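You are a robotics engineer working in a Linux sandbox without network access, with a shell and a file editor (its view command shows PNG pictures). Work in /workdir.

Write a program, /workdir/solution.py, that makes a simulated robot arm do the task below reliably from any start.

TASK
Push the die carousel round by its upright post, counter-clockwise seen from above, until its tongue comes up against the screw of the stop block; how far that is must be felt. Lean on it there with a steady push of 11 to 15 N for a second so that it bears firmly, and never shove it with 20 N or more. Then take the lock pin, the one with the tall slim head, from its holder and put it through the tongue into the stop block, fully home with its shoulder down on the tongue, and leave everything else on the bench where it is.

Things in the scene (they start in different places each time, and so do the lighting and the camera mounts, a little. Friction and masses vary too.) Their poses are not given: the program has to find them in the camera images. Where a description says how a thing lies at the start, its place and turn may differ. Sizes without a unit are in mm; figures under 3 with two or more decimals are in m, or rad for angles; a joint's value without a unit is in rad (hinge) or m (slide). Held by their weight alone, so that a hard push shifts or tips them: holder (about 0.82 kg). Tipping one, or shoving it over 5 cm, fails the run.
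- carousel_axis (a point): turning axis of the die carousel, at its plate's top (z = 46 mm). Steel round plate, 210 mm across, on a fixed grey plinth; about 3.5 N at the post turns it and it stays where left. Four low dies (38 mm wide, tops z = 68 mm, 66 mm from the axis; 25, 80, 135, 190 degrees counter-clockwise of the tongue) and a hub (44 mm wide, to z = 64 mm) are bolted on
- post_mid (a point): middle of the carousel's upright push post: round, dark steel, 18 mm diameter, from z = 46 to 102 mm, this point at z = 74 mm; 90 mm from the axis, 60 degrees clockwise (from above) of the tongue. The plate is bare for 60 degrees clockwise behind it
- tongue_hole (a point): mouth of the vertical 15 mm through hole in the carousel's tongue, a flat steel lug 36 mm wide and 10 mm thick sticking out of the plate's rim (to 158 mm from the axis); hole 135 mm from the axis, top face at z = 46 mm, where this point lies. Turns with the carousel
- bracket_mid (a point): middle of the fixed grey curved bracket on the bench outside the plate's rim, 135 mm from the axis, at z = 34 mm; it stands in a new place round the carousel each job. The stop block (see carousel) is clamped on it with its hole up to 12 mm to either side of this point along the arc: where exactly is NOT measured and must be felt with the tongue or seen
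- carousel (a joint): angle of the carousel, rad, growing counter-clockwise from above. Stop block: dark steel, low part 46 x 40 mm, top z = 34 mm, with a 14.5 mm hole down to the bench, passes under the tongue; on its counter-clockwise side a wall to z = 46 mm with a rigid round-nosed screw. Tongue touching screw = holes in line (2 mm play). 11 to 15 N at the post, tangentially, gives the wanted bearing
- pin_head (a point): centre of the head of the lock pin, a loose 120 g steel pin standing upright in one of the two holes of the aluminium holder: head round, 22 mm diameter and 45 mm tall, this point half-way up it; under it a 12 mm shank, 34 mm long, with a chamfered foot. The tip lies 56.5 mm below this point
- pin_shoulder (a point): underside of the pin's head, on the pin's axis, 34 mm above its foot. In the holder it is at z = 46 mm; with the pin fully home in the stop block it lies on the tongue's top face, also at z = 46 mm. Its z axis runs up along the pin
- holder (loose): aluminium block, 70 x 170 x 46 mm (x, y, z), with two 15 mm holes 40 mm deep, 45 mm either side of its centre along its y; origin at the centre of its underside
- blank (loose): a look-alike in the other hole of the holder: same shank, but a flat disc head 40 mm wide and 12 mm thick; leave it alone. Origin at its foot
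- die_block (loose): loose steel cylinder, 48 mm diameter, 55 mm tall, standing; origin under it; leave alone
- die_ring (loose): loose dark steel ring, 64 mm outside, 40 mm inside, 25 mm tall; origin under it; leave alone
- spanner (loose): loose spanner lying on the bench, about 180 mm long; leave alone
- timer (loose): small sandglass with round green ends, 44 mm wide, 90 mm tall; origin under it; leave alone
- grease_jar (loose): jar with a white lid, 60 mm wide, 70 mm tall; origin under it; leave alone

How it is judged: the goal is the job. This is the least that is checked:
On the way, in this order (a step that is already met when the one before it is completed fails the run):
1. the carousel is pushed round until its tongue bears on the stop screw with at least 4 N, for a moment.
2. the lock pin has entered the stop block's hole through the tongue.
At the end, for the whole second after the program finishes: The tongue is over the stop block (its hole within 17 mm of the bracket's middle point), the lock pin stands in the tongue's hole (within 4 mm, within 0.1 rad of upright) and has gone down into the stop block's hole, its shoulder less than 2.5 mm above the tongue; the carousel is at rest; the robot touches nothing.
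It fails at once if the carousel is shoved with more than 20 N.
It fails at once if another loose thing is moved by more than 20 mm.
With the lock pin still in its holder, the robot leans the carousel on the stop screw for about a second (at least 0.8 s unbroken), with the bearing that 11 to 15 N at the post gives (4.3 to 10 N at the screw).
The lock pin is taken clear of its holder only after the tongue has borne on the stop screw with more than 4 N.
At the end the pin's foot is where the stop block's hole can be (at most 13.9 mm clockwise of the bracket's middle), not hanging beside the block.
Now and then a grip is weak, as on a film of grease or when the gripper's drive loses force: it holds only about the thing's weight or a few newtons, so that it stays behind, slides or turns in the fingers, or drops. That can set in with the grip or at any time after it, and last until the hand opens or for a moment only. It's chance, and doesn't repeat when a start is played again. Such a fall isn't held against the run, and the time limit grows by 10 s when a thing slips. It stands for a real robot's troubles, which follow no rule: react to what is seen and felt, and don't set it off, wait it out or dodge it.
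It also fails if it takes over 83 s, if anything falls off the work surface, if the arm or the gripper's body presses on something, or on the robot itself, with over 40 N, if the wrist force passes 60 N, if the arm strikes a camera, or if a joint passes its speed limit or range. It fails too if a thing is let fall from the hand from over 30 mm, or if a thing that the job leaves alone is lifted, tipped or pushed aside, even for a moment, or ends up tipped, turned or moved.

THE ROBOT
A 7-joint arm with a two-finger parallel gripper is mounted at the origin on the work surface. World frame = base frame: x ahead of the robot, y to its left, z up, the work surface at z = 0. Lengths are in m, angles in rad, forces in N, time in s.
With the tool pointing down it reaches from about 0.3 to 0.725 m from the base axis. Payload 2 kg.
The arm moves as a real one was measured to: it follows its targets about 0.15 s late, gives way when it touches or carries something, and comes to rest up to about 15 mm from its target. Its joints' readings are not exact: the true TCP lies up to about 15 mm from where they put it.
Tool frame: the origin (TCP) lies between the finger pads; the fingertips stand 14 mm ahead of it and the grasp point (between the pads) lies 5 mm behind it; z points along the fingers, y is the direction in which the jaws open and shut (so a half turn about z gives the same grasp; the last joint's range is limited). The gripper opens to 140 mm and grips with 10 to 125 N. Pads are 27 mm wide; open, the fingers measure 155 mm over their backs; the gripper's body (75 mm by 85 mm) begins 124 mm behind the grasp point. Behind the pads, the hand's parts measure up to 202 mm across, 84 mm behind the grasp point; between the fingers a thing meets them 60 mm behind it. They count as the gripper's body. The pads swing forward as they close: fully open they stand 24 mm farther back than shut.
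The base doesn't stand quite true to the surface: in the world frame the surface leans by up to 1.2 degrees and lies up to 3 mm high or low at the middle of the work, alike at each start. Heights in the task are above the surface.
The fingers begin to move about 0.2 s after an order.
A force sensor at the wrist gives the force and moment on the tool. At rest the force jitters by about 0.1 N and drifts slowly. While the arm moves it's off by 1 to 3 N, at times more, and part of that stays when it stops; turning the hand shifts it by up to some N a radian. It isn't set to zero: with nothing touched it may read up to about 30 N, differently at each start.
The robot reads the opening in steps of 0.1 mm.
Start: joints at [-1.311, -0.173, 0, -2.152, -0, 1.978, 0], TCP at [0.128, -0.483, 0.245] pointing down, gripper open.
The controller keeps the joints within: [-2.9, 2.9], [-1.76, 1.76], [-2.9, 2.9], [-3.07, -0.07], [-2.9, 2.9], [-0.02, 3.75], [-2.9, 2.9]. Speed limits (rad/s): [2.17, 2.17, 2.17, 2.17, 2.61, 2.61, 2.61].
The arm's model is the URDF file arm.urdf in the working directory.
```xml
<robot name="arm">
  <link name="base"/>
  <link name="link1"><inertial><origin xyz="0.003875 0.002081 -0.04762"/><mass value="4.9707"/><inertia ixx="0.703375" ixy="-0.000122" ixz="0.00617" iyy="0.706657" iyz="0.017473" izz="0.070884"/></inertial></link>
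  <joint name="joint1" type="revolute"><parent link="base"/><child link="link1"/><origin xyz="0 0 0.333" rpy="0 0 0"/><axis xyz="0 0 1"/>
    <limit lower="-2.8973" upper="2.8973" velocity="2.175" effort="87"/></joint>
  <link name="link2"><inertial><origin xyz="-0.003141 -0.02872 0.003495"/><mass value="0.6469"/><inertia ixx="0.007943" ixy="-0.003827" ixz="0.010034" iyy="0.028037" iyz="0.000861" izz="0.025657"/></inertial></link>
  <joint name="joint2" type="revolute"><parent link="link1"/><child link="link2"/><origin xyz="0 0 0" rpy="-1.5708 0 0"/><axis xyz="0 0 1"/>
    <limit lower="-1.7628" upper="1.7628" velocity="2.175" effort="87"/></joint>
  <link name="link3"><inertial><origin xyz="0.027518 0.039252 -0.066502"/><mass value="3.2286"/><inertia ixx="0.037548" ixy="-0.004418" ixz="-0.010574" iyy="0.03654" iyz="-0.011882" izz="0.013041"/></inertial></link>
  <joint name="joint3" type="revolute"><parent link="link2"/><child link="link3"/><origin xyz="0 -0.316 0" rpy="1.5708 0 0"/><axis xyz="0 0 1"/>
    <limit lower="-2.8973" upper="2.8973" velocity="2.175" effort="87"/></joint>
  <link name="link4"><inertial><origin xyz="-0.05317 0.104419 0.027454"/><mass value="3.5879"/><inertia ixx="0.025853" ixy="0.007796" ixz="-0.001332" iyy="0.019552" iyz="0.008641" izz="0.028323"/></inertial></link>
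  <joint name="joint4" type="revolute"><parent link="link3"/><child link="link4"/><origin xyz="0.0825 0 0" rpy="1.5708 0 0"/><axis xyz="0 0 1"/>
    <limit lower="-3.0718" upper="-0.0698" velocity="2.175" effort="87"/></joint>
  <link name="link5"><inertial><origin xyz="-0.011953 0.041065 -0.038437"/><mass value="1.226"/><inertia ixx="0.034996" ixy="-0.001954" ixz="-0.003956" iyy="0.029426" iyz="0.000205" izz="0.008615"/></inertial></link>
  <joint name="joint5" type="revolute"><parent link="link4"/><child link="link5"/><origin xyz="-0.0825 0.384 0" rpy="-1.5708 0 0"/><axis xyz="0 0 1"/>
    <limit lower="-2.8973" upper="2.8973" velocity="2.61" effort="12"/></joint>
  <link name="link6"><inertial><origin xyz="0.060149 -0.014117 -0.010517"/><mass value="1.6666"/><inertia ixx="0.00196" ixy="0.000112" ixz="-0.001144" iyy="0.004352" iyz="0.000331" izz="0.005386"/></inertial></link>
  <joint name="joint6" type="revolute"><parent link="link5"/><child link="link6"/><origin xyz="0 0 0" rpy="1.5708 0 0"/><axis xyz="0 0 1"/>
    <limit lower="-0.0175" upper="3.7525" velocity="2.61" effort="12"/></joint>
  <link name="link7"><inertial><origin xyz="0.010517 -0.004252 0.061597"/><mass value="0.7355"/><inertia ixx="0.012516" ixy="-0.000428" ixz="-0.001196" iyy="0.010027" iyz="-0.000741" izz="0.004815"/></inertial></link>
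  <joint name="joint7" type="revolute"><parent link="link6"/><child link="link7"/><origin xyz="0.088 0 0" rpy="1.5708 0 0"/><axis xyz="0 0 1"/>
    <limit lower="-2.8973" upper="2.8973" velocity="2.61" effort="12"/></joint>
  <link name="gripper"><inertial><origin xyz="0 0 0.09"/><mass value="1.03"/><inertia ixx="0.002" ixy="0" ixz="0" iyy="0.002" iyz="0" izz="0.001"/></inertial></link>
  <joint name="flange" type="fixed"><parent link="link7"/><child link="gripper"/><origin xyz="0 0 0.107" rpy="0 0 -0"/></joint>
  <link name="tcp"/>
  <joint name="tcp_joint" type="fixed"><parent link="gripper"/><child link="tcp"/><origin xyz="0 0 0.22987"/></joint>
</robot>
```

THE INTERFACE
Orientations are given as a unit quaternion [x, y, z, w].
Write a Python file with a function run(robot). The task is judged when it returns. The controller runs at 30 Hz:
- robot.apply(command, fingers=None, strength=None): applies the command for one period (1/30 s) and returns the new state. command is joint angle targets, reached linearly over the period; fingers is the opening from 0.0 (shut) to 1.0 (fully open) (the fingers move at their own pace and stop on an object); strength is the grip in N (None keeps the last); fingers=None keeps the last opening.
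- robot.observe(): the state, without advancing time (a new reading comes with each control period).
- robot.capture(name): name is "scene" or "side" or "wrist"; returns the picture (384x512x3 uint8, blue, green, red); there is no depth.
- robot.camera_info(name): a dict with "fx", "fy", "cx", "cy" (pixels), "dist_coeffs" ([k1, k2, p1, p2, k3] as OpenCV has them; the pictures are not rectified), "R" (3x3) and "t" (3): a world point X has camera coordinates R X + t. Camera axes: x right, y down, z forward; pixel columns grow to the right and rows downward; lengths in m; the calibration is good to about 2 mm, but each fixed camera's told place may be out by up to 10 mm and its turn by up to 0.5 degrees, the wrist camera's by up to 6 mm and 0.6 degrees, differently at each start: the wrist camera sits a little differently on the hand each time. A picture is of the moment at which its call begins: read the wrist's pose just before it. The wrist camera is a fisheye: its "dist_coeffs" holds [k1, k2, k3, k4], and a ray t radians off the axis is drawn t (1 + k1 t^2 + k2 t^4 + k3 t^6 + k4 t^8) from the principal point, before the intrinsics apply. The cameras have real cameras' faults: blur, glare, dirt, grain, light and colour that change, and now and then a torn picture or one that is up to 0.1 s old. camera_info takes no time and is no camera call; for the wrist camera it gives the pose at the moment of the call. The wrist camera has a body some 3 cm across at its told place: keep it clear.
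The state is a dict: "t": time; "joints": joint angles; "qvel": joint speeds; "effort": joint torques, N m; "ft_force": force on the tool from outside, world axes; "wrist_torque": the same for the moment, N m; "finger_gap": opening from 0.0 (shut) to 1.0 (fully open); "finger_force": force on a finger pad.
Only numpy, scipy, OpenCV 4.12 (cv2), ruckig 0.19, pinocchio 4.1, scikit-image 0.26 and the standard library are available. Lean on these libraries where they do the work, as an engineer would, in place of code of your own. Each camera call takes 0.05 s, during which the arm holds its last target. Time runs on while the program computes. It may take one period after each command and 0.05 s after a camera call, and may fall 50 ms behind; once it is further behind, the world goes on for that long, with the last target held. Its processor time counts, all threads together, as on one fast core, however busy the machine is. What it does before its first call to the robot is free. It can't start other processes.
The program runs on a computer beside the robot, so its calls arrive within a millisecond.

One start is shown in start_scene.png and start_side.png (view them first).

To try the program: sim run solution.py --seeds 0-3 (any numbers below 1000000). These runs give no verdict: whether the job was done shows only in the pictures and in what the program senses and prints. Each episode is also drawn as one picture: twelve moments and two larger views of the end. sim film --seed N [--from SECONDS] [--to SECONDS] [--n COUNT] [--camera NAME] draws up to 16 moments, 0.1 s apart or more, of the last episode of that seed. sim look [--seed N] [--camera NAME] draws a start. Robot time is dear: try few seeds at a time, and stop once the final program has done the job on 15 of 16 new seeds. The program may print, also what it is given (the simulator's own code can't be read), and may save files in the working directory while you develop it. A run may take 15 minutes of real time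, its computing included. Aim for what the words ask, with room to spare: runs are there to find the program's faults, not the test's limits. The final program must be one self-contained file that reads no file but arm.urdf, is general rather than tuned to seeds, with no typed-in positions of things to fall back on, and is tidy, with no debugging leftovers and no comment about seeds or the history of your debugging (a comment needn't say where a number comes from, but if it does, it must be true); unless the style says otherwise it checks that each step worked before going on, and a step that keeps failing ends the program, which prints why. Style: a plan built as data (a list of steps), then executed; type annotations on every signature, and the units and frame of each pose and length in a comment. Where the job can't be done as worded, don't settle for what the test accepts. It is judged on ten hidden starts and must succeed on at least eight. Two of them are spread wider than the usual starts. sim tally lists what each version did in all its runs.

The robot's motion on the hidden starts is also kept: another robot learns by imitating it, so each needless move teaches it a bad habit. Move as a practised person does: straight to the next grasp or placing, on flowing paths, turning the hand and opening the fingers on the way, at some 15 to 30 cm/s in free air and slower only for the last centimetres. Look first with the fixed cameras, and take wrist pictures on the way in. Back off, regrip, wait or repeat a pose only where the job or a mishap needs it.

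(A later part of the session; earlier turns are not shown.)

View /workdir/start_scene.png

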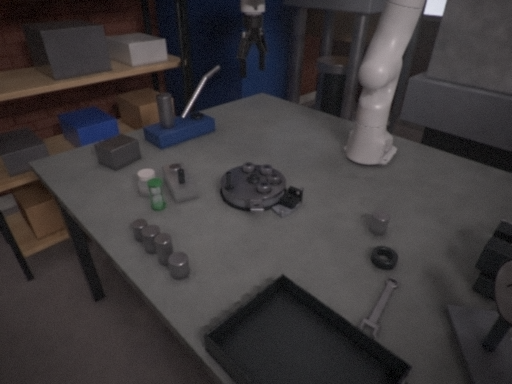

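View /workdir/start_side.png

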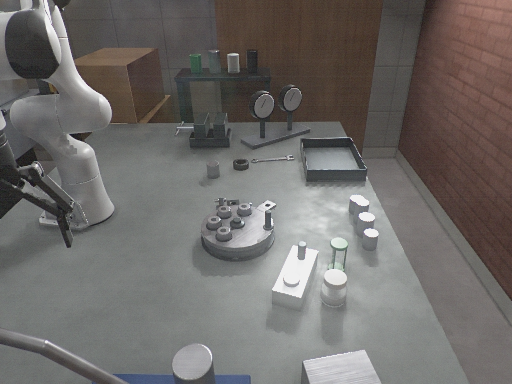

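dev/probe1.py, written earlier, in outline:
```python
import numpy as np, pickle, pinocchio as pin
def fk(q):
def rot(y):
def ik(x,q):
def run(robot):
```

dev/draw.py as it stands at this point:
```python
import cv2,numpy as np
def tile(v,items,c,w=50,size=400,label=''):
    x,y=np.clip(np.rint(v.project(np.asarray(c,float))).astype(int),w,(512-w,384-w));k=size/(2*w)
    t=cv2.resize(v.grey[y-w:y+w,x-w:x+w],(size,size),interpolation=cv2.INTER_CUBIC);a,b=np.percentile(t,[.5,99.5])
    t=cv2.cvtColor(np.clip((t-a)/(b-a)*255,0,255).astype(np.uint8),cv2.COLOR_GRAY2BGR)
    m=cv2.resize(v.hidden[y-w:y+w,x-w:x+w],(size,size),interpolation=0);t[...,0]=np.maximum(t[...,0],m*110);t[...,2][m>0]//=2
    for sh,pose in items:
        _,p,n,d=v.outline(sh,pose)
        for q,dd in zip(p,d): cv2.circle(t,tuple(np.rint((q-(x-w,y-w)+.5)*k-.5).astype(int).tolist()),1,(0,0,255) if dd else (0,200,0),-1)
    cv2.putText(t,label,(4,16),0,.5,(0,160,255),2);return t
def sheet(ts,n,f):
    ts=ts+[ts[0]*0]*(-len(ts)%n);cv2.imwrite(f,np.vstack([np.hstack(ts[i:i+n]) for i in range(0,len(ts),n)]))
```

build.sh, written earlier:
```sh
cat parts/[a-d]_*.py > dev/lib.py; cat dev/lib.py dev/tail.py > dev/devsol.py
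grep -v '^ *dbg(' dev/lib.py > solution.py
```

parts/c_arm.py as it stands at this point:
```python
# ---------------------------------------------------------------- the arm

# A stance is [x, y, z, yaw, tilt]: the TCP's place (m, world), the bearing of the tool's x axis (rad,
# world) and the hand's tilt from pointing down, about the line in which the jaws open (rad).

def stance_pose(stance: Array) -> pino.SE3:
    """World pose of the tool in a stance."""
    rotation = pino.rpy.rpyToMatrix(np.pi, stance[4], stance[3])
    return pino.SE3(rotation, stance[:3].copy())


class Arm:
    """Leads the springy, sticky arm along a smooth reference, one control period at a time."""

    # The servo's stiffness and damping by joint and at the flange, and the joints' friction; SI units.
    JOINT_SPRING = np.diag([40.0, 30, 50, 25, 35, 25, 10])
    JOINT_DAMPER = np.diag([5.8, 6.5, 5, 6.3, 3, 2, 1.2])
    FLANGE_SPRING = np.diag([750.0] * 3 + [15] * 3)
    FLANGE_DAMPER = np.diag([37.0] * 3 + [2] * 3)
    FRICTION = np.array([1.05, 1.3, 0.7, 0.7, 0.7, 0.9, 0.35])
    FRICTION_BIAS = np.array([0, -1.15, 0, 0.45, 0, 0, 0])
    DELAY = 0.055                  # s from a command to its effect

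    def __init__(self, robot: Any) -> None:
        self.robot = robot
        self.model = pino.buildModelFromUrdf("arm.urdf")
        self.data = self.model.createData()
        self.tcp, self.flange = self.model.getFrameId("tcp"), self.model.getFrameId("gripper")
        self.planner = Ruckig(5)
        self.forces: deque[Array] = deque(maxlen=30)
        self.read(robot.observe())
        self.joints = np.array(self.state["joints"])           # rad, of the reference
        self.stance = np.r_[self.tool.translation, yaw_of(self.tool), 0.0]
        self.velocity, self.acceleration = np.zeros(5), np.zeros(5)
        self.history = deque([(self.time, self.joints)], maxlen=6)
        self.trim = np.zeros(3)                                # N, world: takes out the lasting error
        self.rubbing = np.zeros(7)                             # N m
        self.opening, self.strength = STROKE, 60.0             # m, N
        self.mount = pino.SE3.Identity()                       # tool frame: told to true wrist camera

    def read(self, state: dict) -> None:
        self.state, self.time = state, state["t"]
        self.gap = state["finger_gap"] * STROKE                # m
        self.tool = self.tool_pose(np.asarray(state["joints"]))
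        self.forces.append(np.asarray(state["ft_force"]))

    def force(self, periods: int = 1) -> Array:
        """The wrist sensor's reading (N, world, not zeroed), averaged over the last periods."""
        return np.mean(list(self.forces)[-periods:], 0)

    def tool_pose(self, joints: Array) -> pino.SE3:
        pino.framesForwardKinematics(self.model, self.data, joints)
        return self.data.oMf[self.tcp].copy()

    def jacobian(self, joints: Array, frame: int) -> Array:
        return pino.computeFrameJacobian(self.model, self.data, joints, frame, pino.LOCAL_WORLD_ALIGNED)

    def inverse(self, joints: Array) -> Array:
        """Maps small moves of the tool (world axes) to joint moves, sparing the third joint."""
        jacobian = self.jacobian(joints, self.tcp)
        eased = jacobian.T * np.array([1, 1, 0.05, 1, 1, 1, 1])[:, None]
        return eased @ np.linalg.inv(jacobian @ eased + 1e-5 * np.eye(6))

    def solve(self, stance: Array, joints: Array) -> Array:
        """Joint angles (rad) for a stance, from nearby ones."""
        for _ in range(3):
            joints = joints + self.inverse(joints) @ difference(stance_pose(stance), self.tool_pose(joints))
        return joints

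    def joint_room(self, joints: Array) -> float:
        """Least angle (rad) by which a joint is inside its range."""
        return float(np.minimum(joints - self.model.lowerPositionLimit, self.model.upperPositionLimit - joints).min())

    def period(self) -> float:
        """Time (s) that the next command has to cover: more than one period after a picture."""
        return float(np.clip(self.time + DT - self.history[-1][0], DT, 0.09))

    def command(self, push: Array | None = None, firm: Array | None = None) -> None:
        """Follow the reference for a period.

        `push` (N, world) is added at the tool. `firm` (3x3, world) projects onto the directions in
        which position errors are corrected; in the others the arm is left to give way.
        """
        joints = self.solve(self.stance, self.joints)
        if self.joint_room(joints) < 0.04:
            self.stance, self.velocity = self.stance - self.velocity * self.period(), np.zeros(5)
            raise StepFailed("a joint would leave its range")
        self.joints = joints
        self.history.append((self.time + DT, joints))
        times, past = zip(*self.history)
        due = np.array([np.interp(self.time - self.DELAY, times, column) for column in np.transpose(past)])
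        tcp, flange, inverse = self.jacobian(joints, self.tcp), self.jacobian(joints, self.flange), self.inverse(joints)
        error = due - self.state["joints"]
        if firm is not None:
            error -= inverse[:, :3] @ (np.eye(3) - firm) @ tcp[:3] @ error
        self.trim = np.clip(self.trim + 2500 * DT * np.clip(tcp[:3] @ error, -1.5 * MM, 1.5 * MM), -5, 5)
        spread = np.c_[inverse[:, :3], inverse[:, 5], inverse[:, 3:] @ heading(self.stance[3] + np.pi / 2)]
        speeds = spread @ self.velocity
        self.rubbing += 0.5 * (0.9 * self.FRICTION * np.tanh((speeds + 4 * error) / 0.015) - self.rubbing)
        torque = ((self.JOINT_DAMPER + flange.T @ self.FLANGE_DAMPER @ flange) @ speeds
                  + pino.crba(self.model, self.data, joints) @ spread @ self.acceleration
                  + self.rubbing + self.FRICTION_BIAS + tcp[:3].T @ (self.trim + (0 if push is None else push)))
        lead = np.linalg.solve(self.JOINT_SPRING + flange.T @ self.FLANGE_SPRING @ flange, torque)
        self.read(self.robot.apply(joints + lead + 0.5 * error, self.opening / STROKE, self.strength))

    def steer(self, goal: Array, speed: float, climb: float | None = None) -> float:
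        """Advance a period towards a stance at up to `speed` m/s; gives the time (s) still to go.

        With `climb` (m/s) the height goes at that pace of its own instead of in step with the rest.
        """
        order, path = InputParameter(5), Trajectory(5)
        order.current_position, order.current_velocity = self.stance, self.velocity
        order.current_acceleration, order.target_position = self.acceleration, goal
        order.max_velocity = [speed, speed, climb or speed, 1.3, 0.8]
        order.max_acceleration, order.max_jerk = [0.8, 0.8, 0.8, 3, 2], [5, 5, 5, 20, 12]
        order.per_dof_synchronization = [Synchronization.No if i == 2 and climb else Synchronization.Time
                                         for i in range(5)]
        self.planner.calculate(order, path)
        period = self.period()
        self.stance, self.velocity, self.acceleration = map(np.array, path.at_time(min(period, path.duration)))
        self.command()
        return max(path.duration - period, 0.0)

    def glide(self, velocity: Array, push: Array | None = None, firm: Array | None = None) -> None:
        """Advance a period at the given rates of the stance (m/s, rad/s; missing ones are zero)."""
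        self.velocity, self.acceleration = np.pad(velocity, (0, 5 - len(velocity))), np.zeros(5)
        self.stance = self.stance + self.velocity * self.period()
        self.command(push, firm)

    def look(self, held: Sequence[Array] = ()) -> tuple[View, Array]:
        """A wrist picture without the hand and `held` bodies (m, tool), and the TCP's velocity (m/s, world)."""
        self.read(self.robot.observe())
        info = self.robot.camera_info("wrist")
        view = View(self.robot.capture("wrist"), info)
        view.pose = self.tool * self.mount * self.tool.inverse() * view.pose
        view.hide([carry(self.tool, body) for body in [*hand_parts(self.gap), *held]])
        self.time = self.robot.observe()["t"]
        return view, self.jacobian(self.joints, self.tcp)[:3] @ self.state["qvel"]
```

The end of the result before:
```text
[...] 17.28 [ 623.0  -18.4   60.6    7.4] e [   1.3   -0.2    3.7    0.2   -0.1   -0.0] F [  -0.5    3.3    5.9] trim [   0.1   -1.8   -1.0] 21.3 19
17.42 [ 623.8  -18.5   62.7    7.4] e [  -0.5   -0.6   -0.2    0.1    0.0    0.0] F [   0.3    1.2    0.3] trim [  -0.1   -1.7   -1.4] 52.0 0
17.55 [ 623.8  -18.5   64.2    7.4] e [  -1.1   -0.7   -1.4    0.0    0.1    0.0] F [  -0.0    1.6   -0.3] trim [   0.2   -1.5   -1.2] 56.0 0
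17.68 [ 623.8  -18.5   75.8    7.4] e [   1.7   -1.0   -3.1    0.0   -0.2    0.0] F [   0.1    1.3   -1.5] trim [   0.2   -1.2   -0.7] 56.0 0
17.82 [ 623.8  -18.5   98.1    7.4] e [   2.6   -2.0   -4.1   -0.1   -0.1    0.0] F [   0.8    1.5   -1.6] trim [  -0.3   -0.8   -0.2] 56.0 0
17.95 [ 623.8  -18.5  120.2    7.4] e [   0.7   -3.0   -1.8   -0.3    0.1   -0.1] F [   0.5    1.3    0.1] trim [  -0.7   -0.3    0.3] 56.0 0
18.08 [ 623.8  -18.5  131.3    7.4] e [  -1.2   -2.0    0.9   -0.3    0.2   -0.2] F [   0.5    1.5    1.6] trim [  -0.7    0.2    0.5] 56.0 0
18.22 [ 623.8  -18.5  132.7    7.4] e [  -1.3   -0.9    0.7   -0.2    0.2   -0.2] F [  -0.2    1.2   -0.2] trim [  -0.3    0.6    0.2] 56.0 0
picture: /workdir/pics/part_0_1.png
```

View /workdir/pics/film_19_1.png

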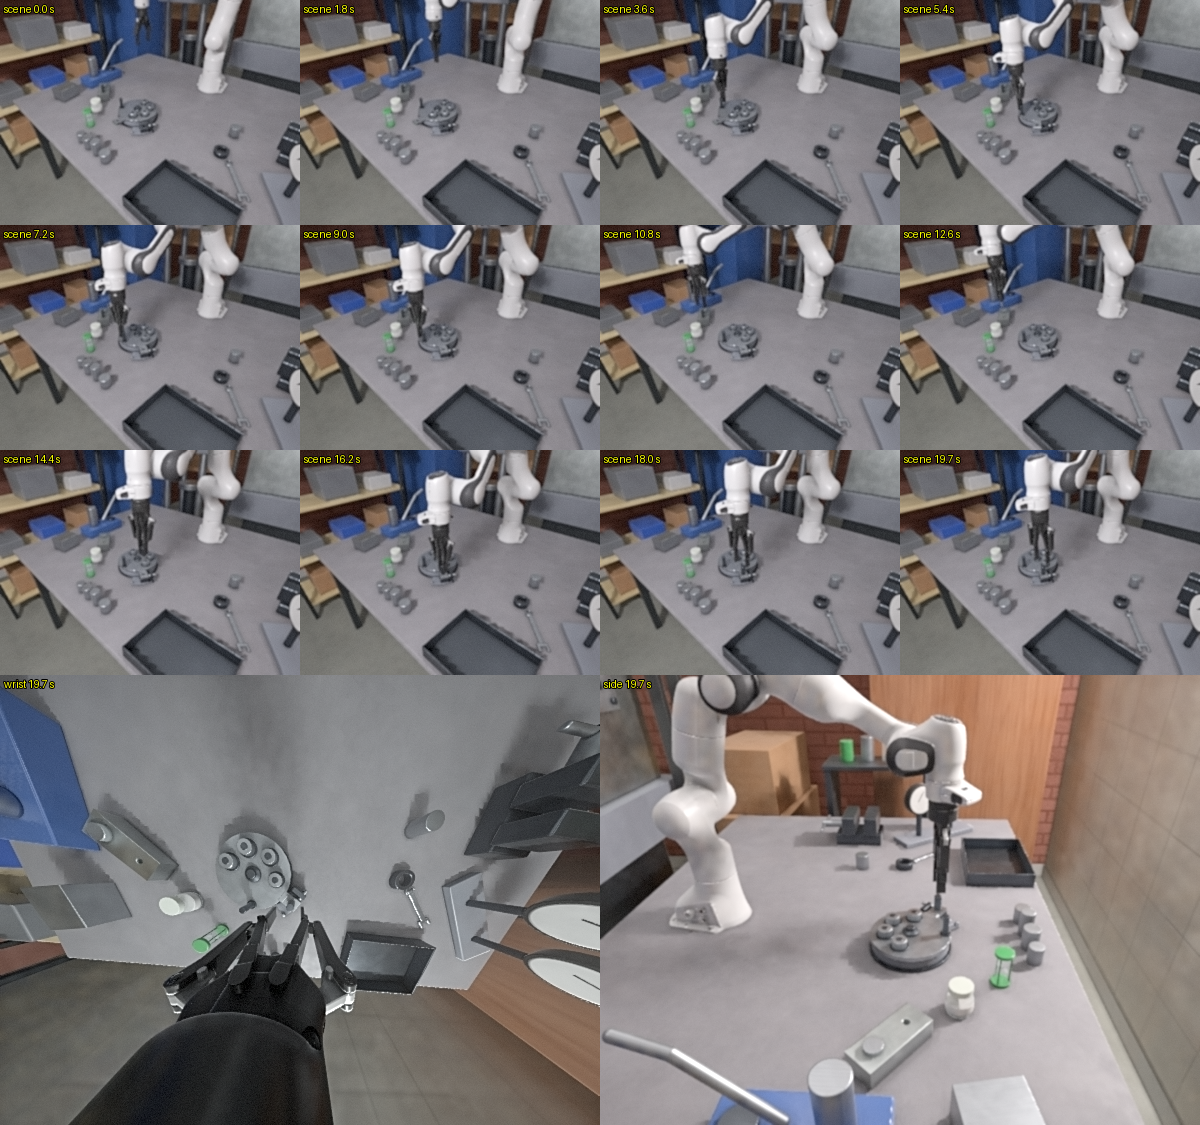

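```bash
cd /workdir; cat > dev/trk.py <<'E'
import sys,pickle;sys.path.insert(0,'dev')
from lib import *;from probe1 import fk;from draw import *
np.set_printoptions(precision=1,suppress=True,linewidth=220,formatter={'float':lambda x:'%6.1f'%x})
SH={'carousel':(carousel_shape(False),HOLE),'holder':(holder_shape(),PIN_SEAT)};ts=[]
for sd in sys.argv[2:]:
  d=pickle.load(open(f'data/r_{sd}.pkl','rb'))
  for i,name,ok,vp,seen,pose,vel in d['track']:
    n,st,ci,im=d['pics'][i];v=View(im,ci);v.pose=pino.SE3(vp);sh,pt=SH[name];T=fk(st['joints']);pose=pino.SE3(pose)
    v.hide([carry(T,b) for b in hand_parts(st['finger_gap']*STROKE)])
    f=lambda p:np.r_[p.act(pt)*1e3,pino.log3(p.rotation@upright(UP,yaw_of(p)).rotation.T)[:2]*57.3,yaw_of(p)*57.3]
    print(sd,'%5.2f'%st['t'],name[:3],'v',vel*1e3,f(pino.SE3(seen)) if ok else None,f(pose))
    if name[0] in sys.argv[1]: ts.append(tile(v,[(sh,pino.SE3(seen))] if ok else [],pose.act(pt*.5),45 if name=='holder' else 60,320,'%s %.1f'%(sd,st['t'])))
sheet(ts,6,'pics/w.png')
E
python3 dev/trk.py h 0 1
cat > dev/fric.py <<'E'
import sys;sys.path.insert(0,'dev')
from probe1 import *
np.set_printoptions(precision=3,suppress=True,linewidth=200)
X=[]
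for f in('p1_0','r_0','r_1'):
  L=[l[2] for l in pickle.load(open(f'data/{f}.pkl','rb'))['log']]
  for k in range(1,len(L)-1):
    s=L[k]
    if f[0]=='r' and (3.9<s['t']<9 or s['t']>16): continue
    a=(L[k+1]['qvel']-L[k-1]['qvel'])/(L[k+1]['t']-L[k-1]['t'])
    X.append((s['qvel'],s['effort']-pin.rnea(M,D,s['joints'],s['qvel'],a),pin.computeGeneralizedGravity(M,D,s['joints']).copy(),a))
X=np.array(X)
for j in range(7):
  for sg in(1,-1):
    m=X[:,0,j]*sg>.02;v,r,g,a=X[m,:,j].T
    if m.sum()<5: continue
    A=np.c_[v*0+1,v,(g-X[:,2,j].mean())*(j in(1,3)),a];x=np.linalg.lstsq(A,r,rcond=None)[0];print(j+1,sg,m.sum(),x,(A@x-r).std(),X[:,2,j].mean(),g.std())
print(X[:,1,4].min(),X[:,1,4].max())
E
python3 dev/fric.py
```

View /workdir/pics/w.png

```text
0  1.98 car v [ 209.0  266.7  -33.6] [ 634.0  -16.4   40.4    0.2    1.5  -15.3] [ 634.3  -16.1   41.3    0.2    1.3  -15.3]
0  2.27 car v [ 257.3  313.1  -64.7] [ 638.2  -12.6   40.2    0.9    1.3  -14.4] [ 636.8  -14.6   41.1    0.6    1.3  -14.7]
0  2.52 car v [ 252.5  270.0  -55.0] [ 639.2  -14.3   43.2    0.4    1.2  -15.1] [ 637.8  -15.6   42.1    0.5    1.2  -15.0]
0  2.77 car v [  90.6   95.6  -52.5] [ 640.2  -14.4   44.7   -0.5    1.1  -14.9] [ 639.7  -14.7   42.6    0.3    1.3  -15.0]
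0  3.02 car v [ -19.1    0.0 -148.9] [ 640.2  -13.9   44.5   -0.4    1.0  -14.9] [ 640.1  -13.9   42.9    0.2    1.2  -15.0]
0  3.27 car v [  18.2   -3.2 -125.1] [ 641.1  -12.6   44.3   -0.3    0.8  -14.8] [ 640.9  -12.8   43.3    0.1    1.2  -14.9]
0  3.52 car v [  10.9    5.6    9.3] [ 641.4  -12.1   44.2   -0.5    0.9  -14.8] [ 641.1  -12.6   43.4   -0.0    1.1  -14.9]
0  9.73 hol v [-195.2 -260.9    5.0] [ 384.9 -291.8   58.1   -1.4   -0.1 -152.3] [ 383.5 -294.8   53.6   -1.0   -0.1 -152.5]
0 10.02 hol v [-208.7 -282.7   -8.7] [ 383.6 -292.6   57.2   -1.9   -0.6 -152.3] [ 383.2 -293.5   54.8   -1.3   -0.3 -152.4]
0 10.30 hol v [-192.5 -257.9    8.2] [ 381.0 -292.8   57.9   -2.2   -0.0 -150.9] [ 381.9 -292.4   54.8   -1.7   -0.3 -152.0]
0 10.55 hol v [-122.5 -155.5   -3.0] [ 378.4 -293.6   57.5   -2.0   -0.9 -151.6] [ 379.7 -292.5   55.1   -1.8   -0.4 -151.7]
0 10.80 hol v [  -5.4   18.7  -67.9] [ 376.9 -293.5   59.0   -1.6   -0.5 -151.4] [ 377.9 -293.8   56.0   -1.8   -0.5 -151.6]
0 11.05 hol v [ -17.4    3.5 -116.7] [ 377.9 -293.3   56.1   -2.0   -0.7 -151.3] [ 378.0 -293.4   56.0   -1.9   -0.5 -151.5]
0 11.30 hol v [ -13.7   -0.2  -85.2] [ 378.6 -292.6   54.7   -1.8   -1.0 -151.7] [ 378.3 -292.9   55.7   -1.8   -0.6 -151.6]
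1  1.97 car v [ 255.4  140.0  -26.9] [ 677.6 -130.8   45.0   -0.9   -0.8    0.1] [ 679.0 -130.0   45.2   -0.7   -0.6    0.1]
1  2.25 car v [ 292.1  196.2  -70.7] [ 679.2 -131.1   45.5   -1.0   -0.9    0.2] [ 680.2 -130.5   45.5   -0.9   -0.8    0.2]
1  2.50 car v [ 268.7  135.6  -40.1] [ 679.7 -134.4   45.9   -0.8   -1.3   -0.9] [ 679.1 -133.2   46.0   -0.8   -1.0   -0.2]
1  2.75 car v [ 175.1  105.4  -43.5] [ 679.9 -134.7   46.1   -1.1   -0.9   -0.7] [ 680.5 -134.1   46.1   -0.8   -1.0   -0.6]
1  3.00 car v [ -16.3   30.8  -60.9] [ 680.0 -134.3   46.3   -1.2   -0.7   -0.4] [ 679.8 -134.3   46.3   -0.9   -0.9   -0.5]
1  3.25 car v [ -10.5    1.9 -147.4] [ 680.6 -133.3   45.8   -1.3   -0.5   -0.3] [ 680.3 -133.6   46.0   -1.0   -0.8   -0.4]
1  3.50 car v [  12.1   -7.1  -92.7] [ 681.3 -132.4   46.0   -1.3   -0.4   -0.3] [ 681.0 -132.8   46.1   -1.1   -0.7   -0.4]
1  9.62 hol v [-113.0 -153.9   19.8] [ 549.5 -437.9   52.2   -0.8   -0.4  -39.9] [ 550.4 -438.6   50.0   -0.5   -0.3  -39.8]
1  9.90 hol v [ -43.5 -287.8   31.7] [ 549.2 -435.9   52.4   -0.7   -0.6  -39.4] [ 549.0 -438.3   50.9   -0.6   -0.4  -39.6]
1 10.15 hol v [ -82.0 -260.8  -28.3] [ 547.5 -434.6   54.0   -1.0    0.0  -39.7] [ 548.2 -435.0   51.7   -0.7   -0.3  -39.6]
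1 10.40 hol v [ -73.3 -282.8   24.8] [ 546.1 -435.0   52.1   -1.0    0.5  -39.6] [ 546.5 -435.6   51.6   -0.8   -0.1  -39.6]
1 10.65 hol v [ -79.3 -135.1  -23.4] [ 545.0 -435.2   50.6   -0.6    0.4  -39.7] [ 546.3 -433.1   51.3   -0.7   -0.0  -39.6]
1 10.90 hol v [  14.0   24.3  -94.6] [ 545.3 -435.0   49.5   -0.5    0.4  -39.8] [ 545.2 -435.1   50.6   -0.7    0.1  -39.7]
1 11.15 hol v [ -30.4    1.8 -102.9] [ 545.8 -434.7   49.9   -0.7    0.3  -39.8] [ 545.7 -434.7   50.4   -0.7    0.1  -39.7]
1 13.20 car v [  45.3  256.9  -12.6] [ 617.1  -19.3   41.8   -1.9   -0.4   57.8] [ 617.3  -18.2   41.5   -1.8   -0.4   57.8]
1 13.48 car v [  33.9  288.7   12.1] [ 618.6  -19.3   42.5   -1.5   -0.6   57.7] [ 618.5  -18.4   42.0   -1.6   -0.5   57.7]
1 13.77 car v [  38.3  263.2   -7.5] [ 619.3  -19.2   44.5   -1.0   -0.5   58.0] [ 619.7  -18.8   42.8   -1.5   -0.5   57.8]
1 14.05 car v [  48.1  256.0   15.8] [ 620.3  -19.5   45.6   -1.6   -0.6   58.1] [ 620.8  -19.6   43.8   -1.5   -0.4   57.9]
1 14.30 car v [  -1.3   11.7  -43.4] [ 620.9  -19.5   48.0   -1.3   -0.6   58.1] [ 621.0  -20.4   44.7   -1.5   -0.4   57.9]
1 14.55 car v [  14.1    4.4 -128.6] [ 621.0  -18.9   48.6   -0.9   -0.6   58.1] [ 621.2  -20.1   45.4   -1.4   -0.4   58.0]
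1 14.80 car v [   3.8   -5.5 -119.9] [ 621.0  -18.1   47.9   -1.0   -0.4   58.2] [ 621.3  -19.4   45.5   -1.3   -0.4   58.0]
1 1 334 [1.096 0.191 0.    0.46 ] 0.8643729968631201 -5.423628344595416e-17 1.5644155530081192e-16
1 -1 139 [-1.023  0.389  0.     0.526] 1.2114897569586525 -5.423628344595416e-17 2.6026943414726763e-16
2 1 279 [ 0.124  0.265 -0.007  0.305] 0.5108986482626817 -34.67816075012814 7.318225513115069
2 -1 198 [-3.137  0.296  0.055  0.211] 0.3003866760711483 -34.67816075012814 8.144144265493162
3 1 102 [0.737 1.793 0.    0.635] 0.5371070836089187 0.3528878216409639 0.49194174213844394
3 -1 64 [-0.796  1.413  0.     1.472] 0.4601166836029851 0.3528878216409639 0.3732027799943338
4 1 215 [1.259 0.016 0.126 0.156] 0.3059637996376575 22.90121049171429 0.5649010573745457
4 -1 284 [-0.229  0.117  0.139  0.176] 0.38485675696376487 22.90121049171429 0.7411523356885872
5 1 72 [ 1.012 -1.603  0.     0.228] 0.14961045733967912 0.5670353737904475 0.04383020595006756
5 -1 34 [-0.895 -1.192  0.     0.122] 0.051436184557731135 0.5670353737904475 0.06156558898900726
6 1 310 [ 0.948 -0.059  0.     0.038] 0.07866619384354222 2.565047622430312 0.029691038322990908
6 -1 90 [-0.759 -0.039  0.     0.031] 0.08475381759519082 2.565047622430312 0.019807648436518024
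7 1 260 [ 0.366 -0.009  0.     0.045] 0.02766626702002312 9.95901832777797e-06 0.0004343233660074284
7 -1 209 [-0.359  0.048  0.     0.044] 0.027521850300045572 9.95901832777797e-06 0.0007256525632993124
-0.9797838717991192 1.3062201016059474
```

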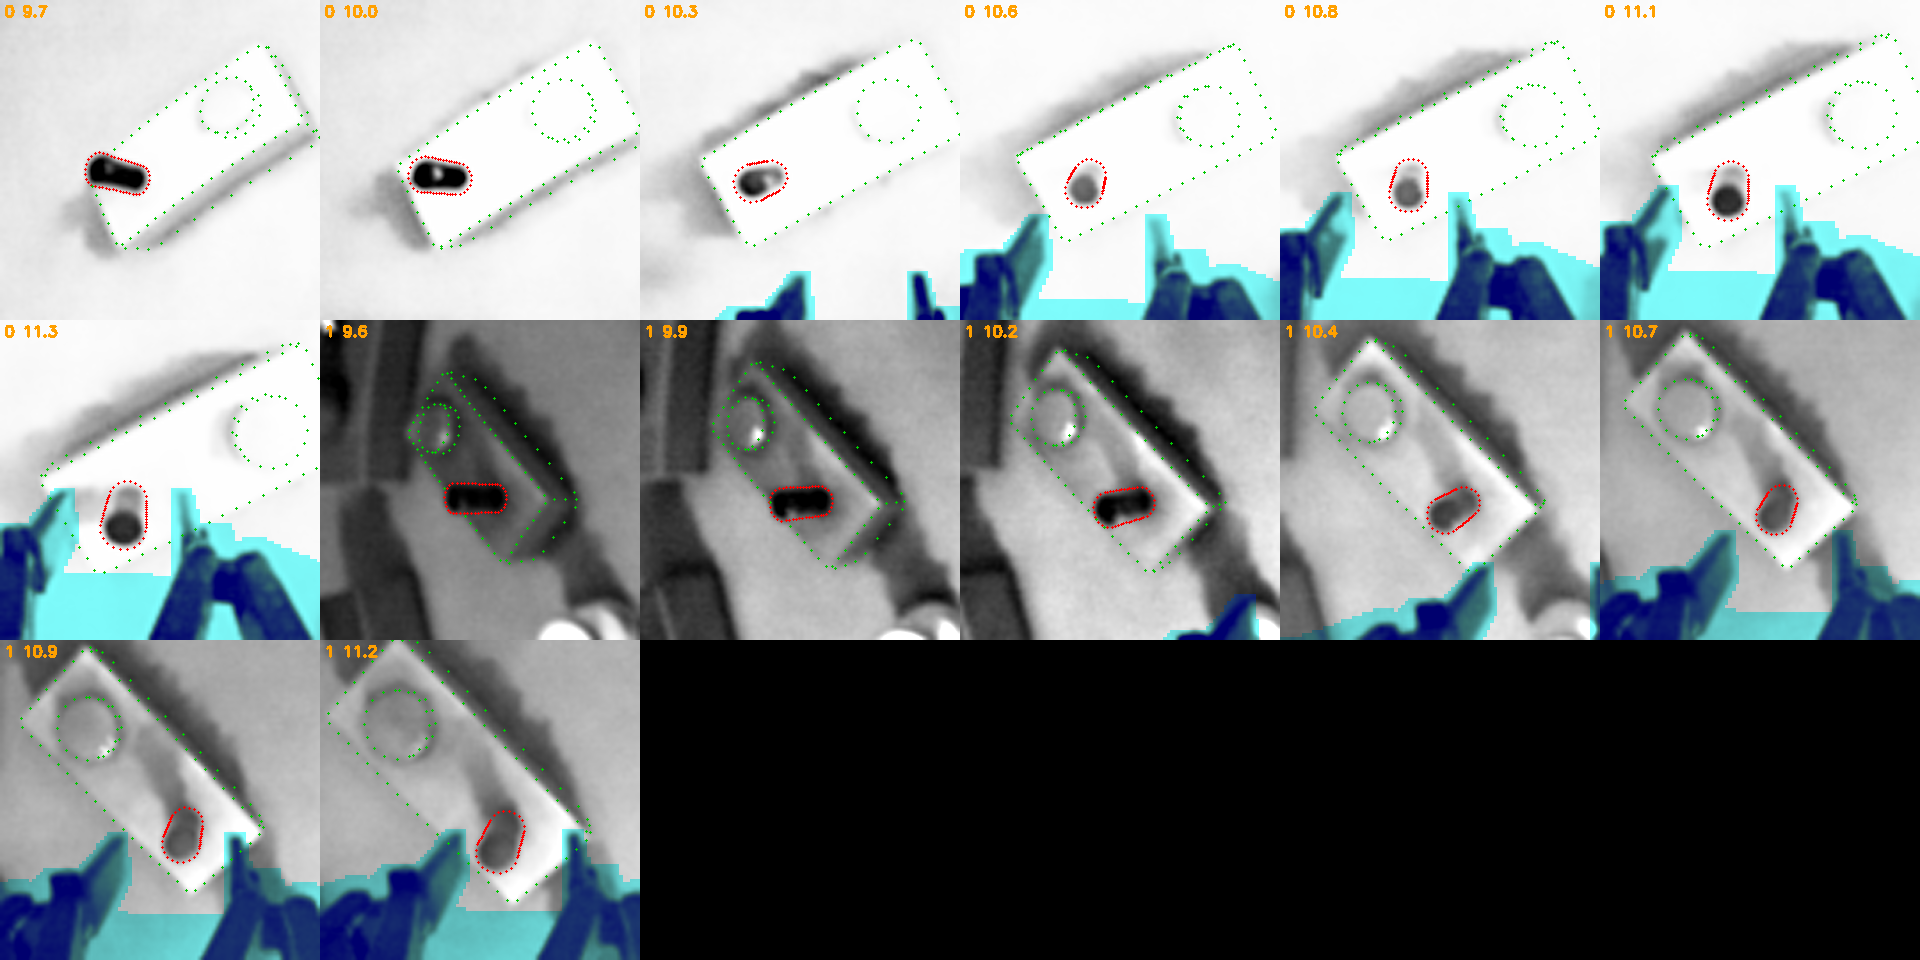

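```bash
cd /workdir; python3 - <<'E'
p='parts/c_arm.py';s=open(p).read()
s=s.replace("""    FRICTION = np.array([1.05, 1.3, 0.7, 0.7, 0.7, 0.9, 0.35])
    FRICTION_BIAS = np.array([0, -1.15, 0, 0.45, 0, 0, 0])
""","""    FRICTION = np.array([1.05, 1.55, 0.75, 0.75, 0.85, 0.86, 0.36])
    FRICTION_BIAS = np.array([0, -1.45, 0, 0.5, 0, 0.08, 0])
    ROTOR_INERTIA = np.diag([0.3, 0.3, 0.3, 0.15, 0.05, 0.05, 0.05])
    KP,KD,KI,KF,VF,LF=0.5,0,2500,4,.015,0
""")
a=s.index("        self.history.append((self.time + DT");b=s.index("    def steer")
s=s[:a]+'''        tcp, flange, inverse = self.jacobian(joints, self.tcp), self.jacobian(joints, self.flange), self.inverse(joints)
        spread = np.c_[inverse[:, :3], inverse[:, 5], inverse[:, 3:] @ heading(self.stance[3] + np.pi / 2)]
        speeds, speedup = spread @ (self.velocity + self.drift), spread @ self.acceleration
        self.drift = np.zeros(5)
        self.history.append((self.time + DT, np.r_[joints, speeds]))
        times, past = zip(*self.history)
        due = np.array([np.interp(self.time - self.DELAY, times, column) for column in np.transpose(past)])
        heeded = np.eye(7) if firm is None else np.eye(7) - inverse[:, :3] @ (np.eye(3) - firm) @ tcp[:3]
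        error, slowness = heeded @ (due[:7] - self.state["joints"]), heeded @ (due[7:] - self.state["qvel"])
        self.trim = np.clip(self.trim + self.KI * DT * np.clip(tcp[:3] @ error, -MM, MM), -3, 3)
        urge = speeds + self.LF * speedup + self.KF * error
        self.rubbing += 0.6 * (0.9 * self.FRICTION * np.tanh(urge / self.VF) - self.rubbing)
        torque = ((self.JOINT_DAMPER + flange.T @ self.FLANGE_DAMPER @ flange) @ speeds
                  + (pino.crba(self.model, self.data, joints) + self.ROTOR_INERTIA) @ speedup
                  + self.rubbing + self.FRICTION_BIAS + tcp[:3].T @ (self.trim + (0 if push is None else push)))
        lead = np.linalg.solve(self.JOINT_SPRING + flange.T @ self.FLANGE_SPRING @ flange, torque)
        target = joints + lead + self.KP * error + self.KD * slowness
        self.read(self.robot.apply(target, self.opening / STROKE, self.strength))

    def shift(self, change: Array) -> None:
        """Move the reference bodily by a small change of stance during the coming period."""
        self.stance, self.drift = self.stance + change, change / self.period()

'''+s[b:]
s=s.replace("self.velocity, self.acceleration = np.zeros(5), np.zeros(5)","self.velocity, self.acceleration, self.drift = np.zeros((3, 5))")
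s=s.replace("deque([(self.time, self.joints)], maxlen=6)","deque([(self.time, np.r_[self.joints, np.zeros(7)])], maxlen=6)")
open(p,'w').write(s)
E
sh dev/build.sh
cat > dev/armsim.py <<'E'
import sys,pickle;sys.path.insert(0,'dev')
from lib import *;from probe1 import fk
np.set_printoptions(precision=2,suppress=True,linewidth=200)
class Sim:
    def __init__(s,delay=.045,fs=1):
        s.m=pino.buildModelFromUrdf('arm.urdf');s.d=s.m.createData();s.q=np.array([-1.311,-.173,0,-2.152,0,1.978,0]);s.v=np.zeros(7);s.t=0;s.T=[0];s.Q=[s.q.copy()];s.f=np.zeros(7);s.delay=delay;s.fs=fs
    def observe(s): return dict(t=s.t,joints=s.q.copy(),qvel=s.v+np.random.randn(7)*.0014,ft_force=np.zeros(3),finger_gap=1.)
    def apply(s,q,f=None,g=None,dt=1/30):
        s.T=s.T[-5:]+[s.t+dt];s.Q=s.Q[-5:]+[np.array(q)];n=round(dt*240);h=dt/n
        J=pino.computeFrameJacobian(s.m,s.d,s.q,s.m.getFrameId('gripper'),pino.LOCAL_WORLD_ALIGNED)
        K=Arm.JOINT_SPRING+J.T@Arm.FLANGE_SPRING@J;D=Arm.JOINT_DAMPER+J.T@Arm.FLANGE_DAMPER@J
        M=pino.crba(s.m,s.d,s.q)+Arm.ROTOR_INERTIA;A=np.linalg.inv(M+h*D)*h;g=pino.computeGeneralizedGravity(s.m,s.d,s.q).copy();c=pino.rnea(s.m,s.d,s.q,s.v,0*s.v)-g
        hi=np.array([1.1,.15,.75,1.22,.9,.95,.37])*s.fs;lo=-np.array([1.05,1.15-.055*g[1],.75,.28,.9,.78,.36])*s.fs
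        for i in range(n):
            s.t+=h;qt=np.array([np.interp(s.t-s.delay,s.T,x) for x in np.transpose(s.Q)])
            v=s.v+A@(K@(qt-s.q)-D@s.v-c-s.f)
            for it in range(3):
                for j in range(7):
                    f=min(max(s.f[j]+v[j]/A[j,j],lo[j]),hi[j]);v-=A[:,j]*(f-s.f[j]);s.f[j]=f
            s.v=v;s.q=s.q+h*v
        return s.observe()
if __name__=='__main__':
  L=pickle.load(open('data/r_1.pkl','rb'))['log'][:75]
  for dl in(.02,.033,.045,.06):
    r=Sim(dl);r.t=r.T[0]=L[0][2]['t']-DT;E=[]
    for l in L:
        if l[2]['t']-r.t>.05:r.apply(r.Q[-1],dt=l[2]['t']-r.t-DT)
        E.append(fk(r.apply(l[1])['joints']).translation-fk(l[2]['joints']).translation)
    print(dl,np.std(E,0)*1e3)
  for g in [(.5,0,2500,4,.015,0,.055),(.5,0,1500,4,.015,.05,.055),(1,.05,1500,4,.015,.05,.055),(1.5,.08,1500,4,.015,.05,.055),(1,.05,1500,8,.015,.05,.055),(1,.05,1500,4,.007,.05,.055),(1,.05,1500,8,.007,.05,.055),(1,.05,1500,8,.015,.05,.045),(1,.05,1500,8,.015,.05,.065),(1,.08,2500,8,.015,.05,.055),(.5,.04,1500,8,.015,.05,.055)]:
    Arm.KP,Arm.KD,Arm.KI,Arm.KF,Arm.VF,Arm.LF,Arm.DELAY=g
    r=Sim(float(sys.argv[1]));a=Arm(r);E=[];Z=[];W=[]
    for goal,sp in(([.55,-.2,.15,-1.2,0],.25),([.552,-.201,.09,-1.2,0],.12),([.55,-.2,.16,0,0],.2),([.45,-.35,.14,0,0],.25),([.449,-.352,.075,0,0],.1),([.45,-.35,.18,0,0],.2),([.6,.15,.18,0,0],.25),([.602,.15,.11,0,0],.12),([.602,.15,.09,0,0],.025)):
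        k=0;H=[]
        while a.steer(np.array(goal),sp):
            k+=1;H.append(np.r_[a.time,a.stance[:3]]);h=np.array(H);e=a.tool.translation-[np.interp(a.time-a.DELAY,h[:,0],c) for c in h.T[1:]];(W if sp<.15 else E).append(e)
            if k%7==0 and sp>.05:r.apply(r.Q[-1],dt=.05);a.read(r.observe())
        if sp<.15:
            for _ in range(3):a.command()
            Z.append(a.tool.translation-goal[:3])
    f=lambda E:np.sqrt(np.mean(np.square(E),0))*1e3
    print(g,f(E),f(W),f(Z))
E
OMP_NUM_THREADS=1 python3 dev/armsim.py .045
```

```text
0.02 [5.39 3.05 1.84]
0.033 [3.86 2.21 1.35]
0.045 [2.45 1.44 0.9 ]
0.06 [0.78 0.51 0.38]
(0.5, 0, 2500, 4, 0.015, 0, 0.055) [0.88 0.97 0.75] [0.42 0.52 0.54] [0.28 0.4  0.63]
(0.5, 0, 1500, 4, 0.015, 0.05, 0.055) [0.88 0.96 0.71] [0.58 0.69 0.53] [0.55 0.4  0.89]
(1, 0.05, 1500, 4, 0.015, 0.05, 0.055) [0.96 1.26 0.57] [0.6  0.61 0.51] [0.54 0.83 0.49]
(1.5, 0.08, 1500, 4, 0.015, 0.05, 0.055) [nan nan nan] [nan nan nan] [nan nan nan]
(1, 0.05, 1500, 8, 0.015, 0.05, 0.055) [0.93 1.29 0.55] [0.59 0.61 0.52] [0.31 0.56 0.33]
(1, 0.05, 1500, 4, 0.007, 0.05, 0.055) [0.92 1.26 0.55] [0.6  0.59 0.51] [0.29 0.63 0.44]
(1, 0.05, 1500, 8, 0.007, 0.05, 0.055) [0.92 1.24 0.55] [0.57 0.6  0.52] [0.35 0.47 0.39]
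(1, 0.05, 1500, 8, 0.015, 0.05, 0.045) [1.03 1.28 0.64] [0.59 0.62 0.54] [0.44 0.58 0.35]
(1, 0.05, 1500, 8, 0.015, 0.05, 0.065) [1.07 1.52 0.65] [0.7  0.72 0.72] [0.53 0.46 0.6 ]
(1, 0.08, 2500, 8, 0.015, 0.05, 0.055) [1.11 1.67 0.6 ] [0.61 0.58 0.63] [0.34 0.27 0.4 ]
(0.5, 0.04, 1500, 8, 0.015, 0.05, 0.055) [0.83 1.1  0.53] [0.55 0.61 0.43] [0.42 0.52 0.64]
```

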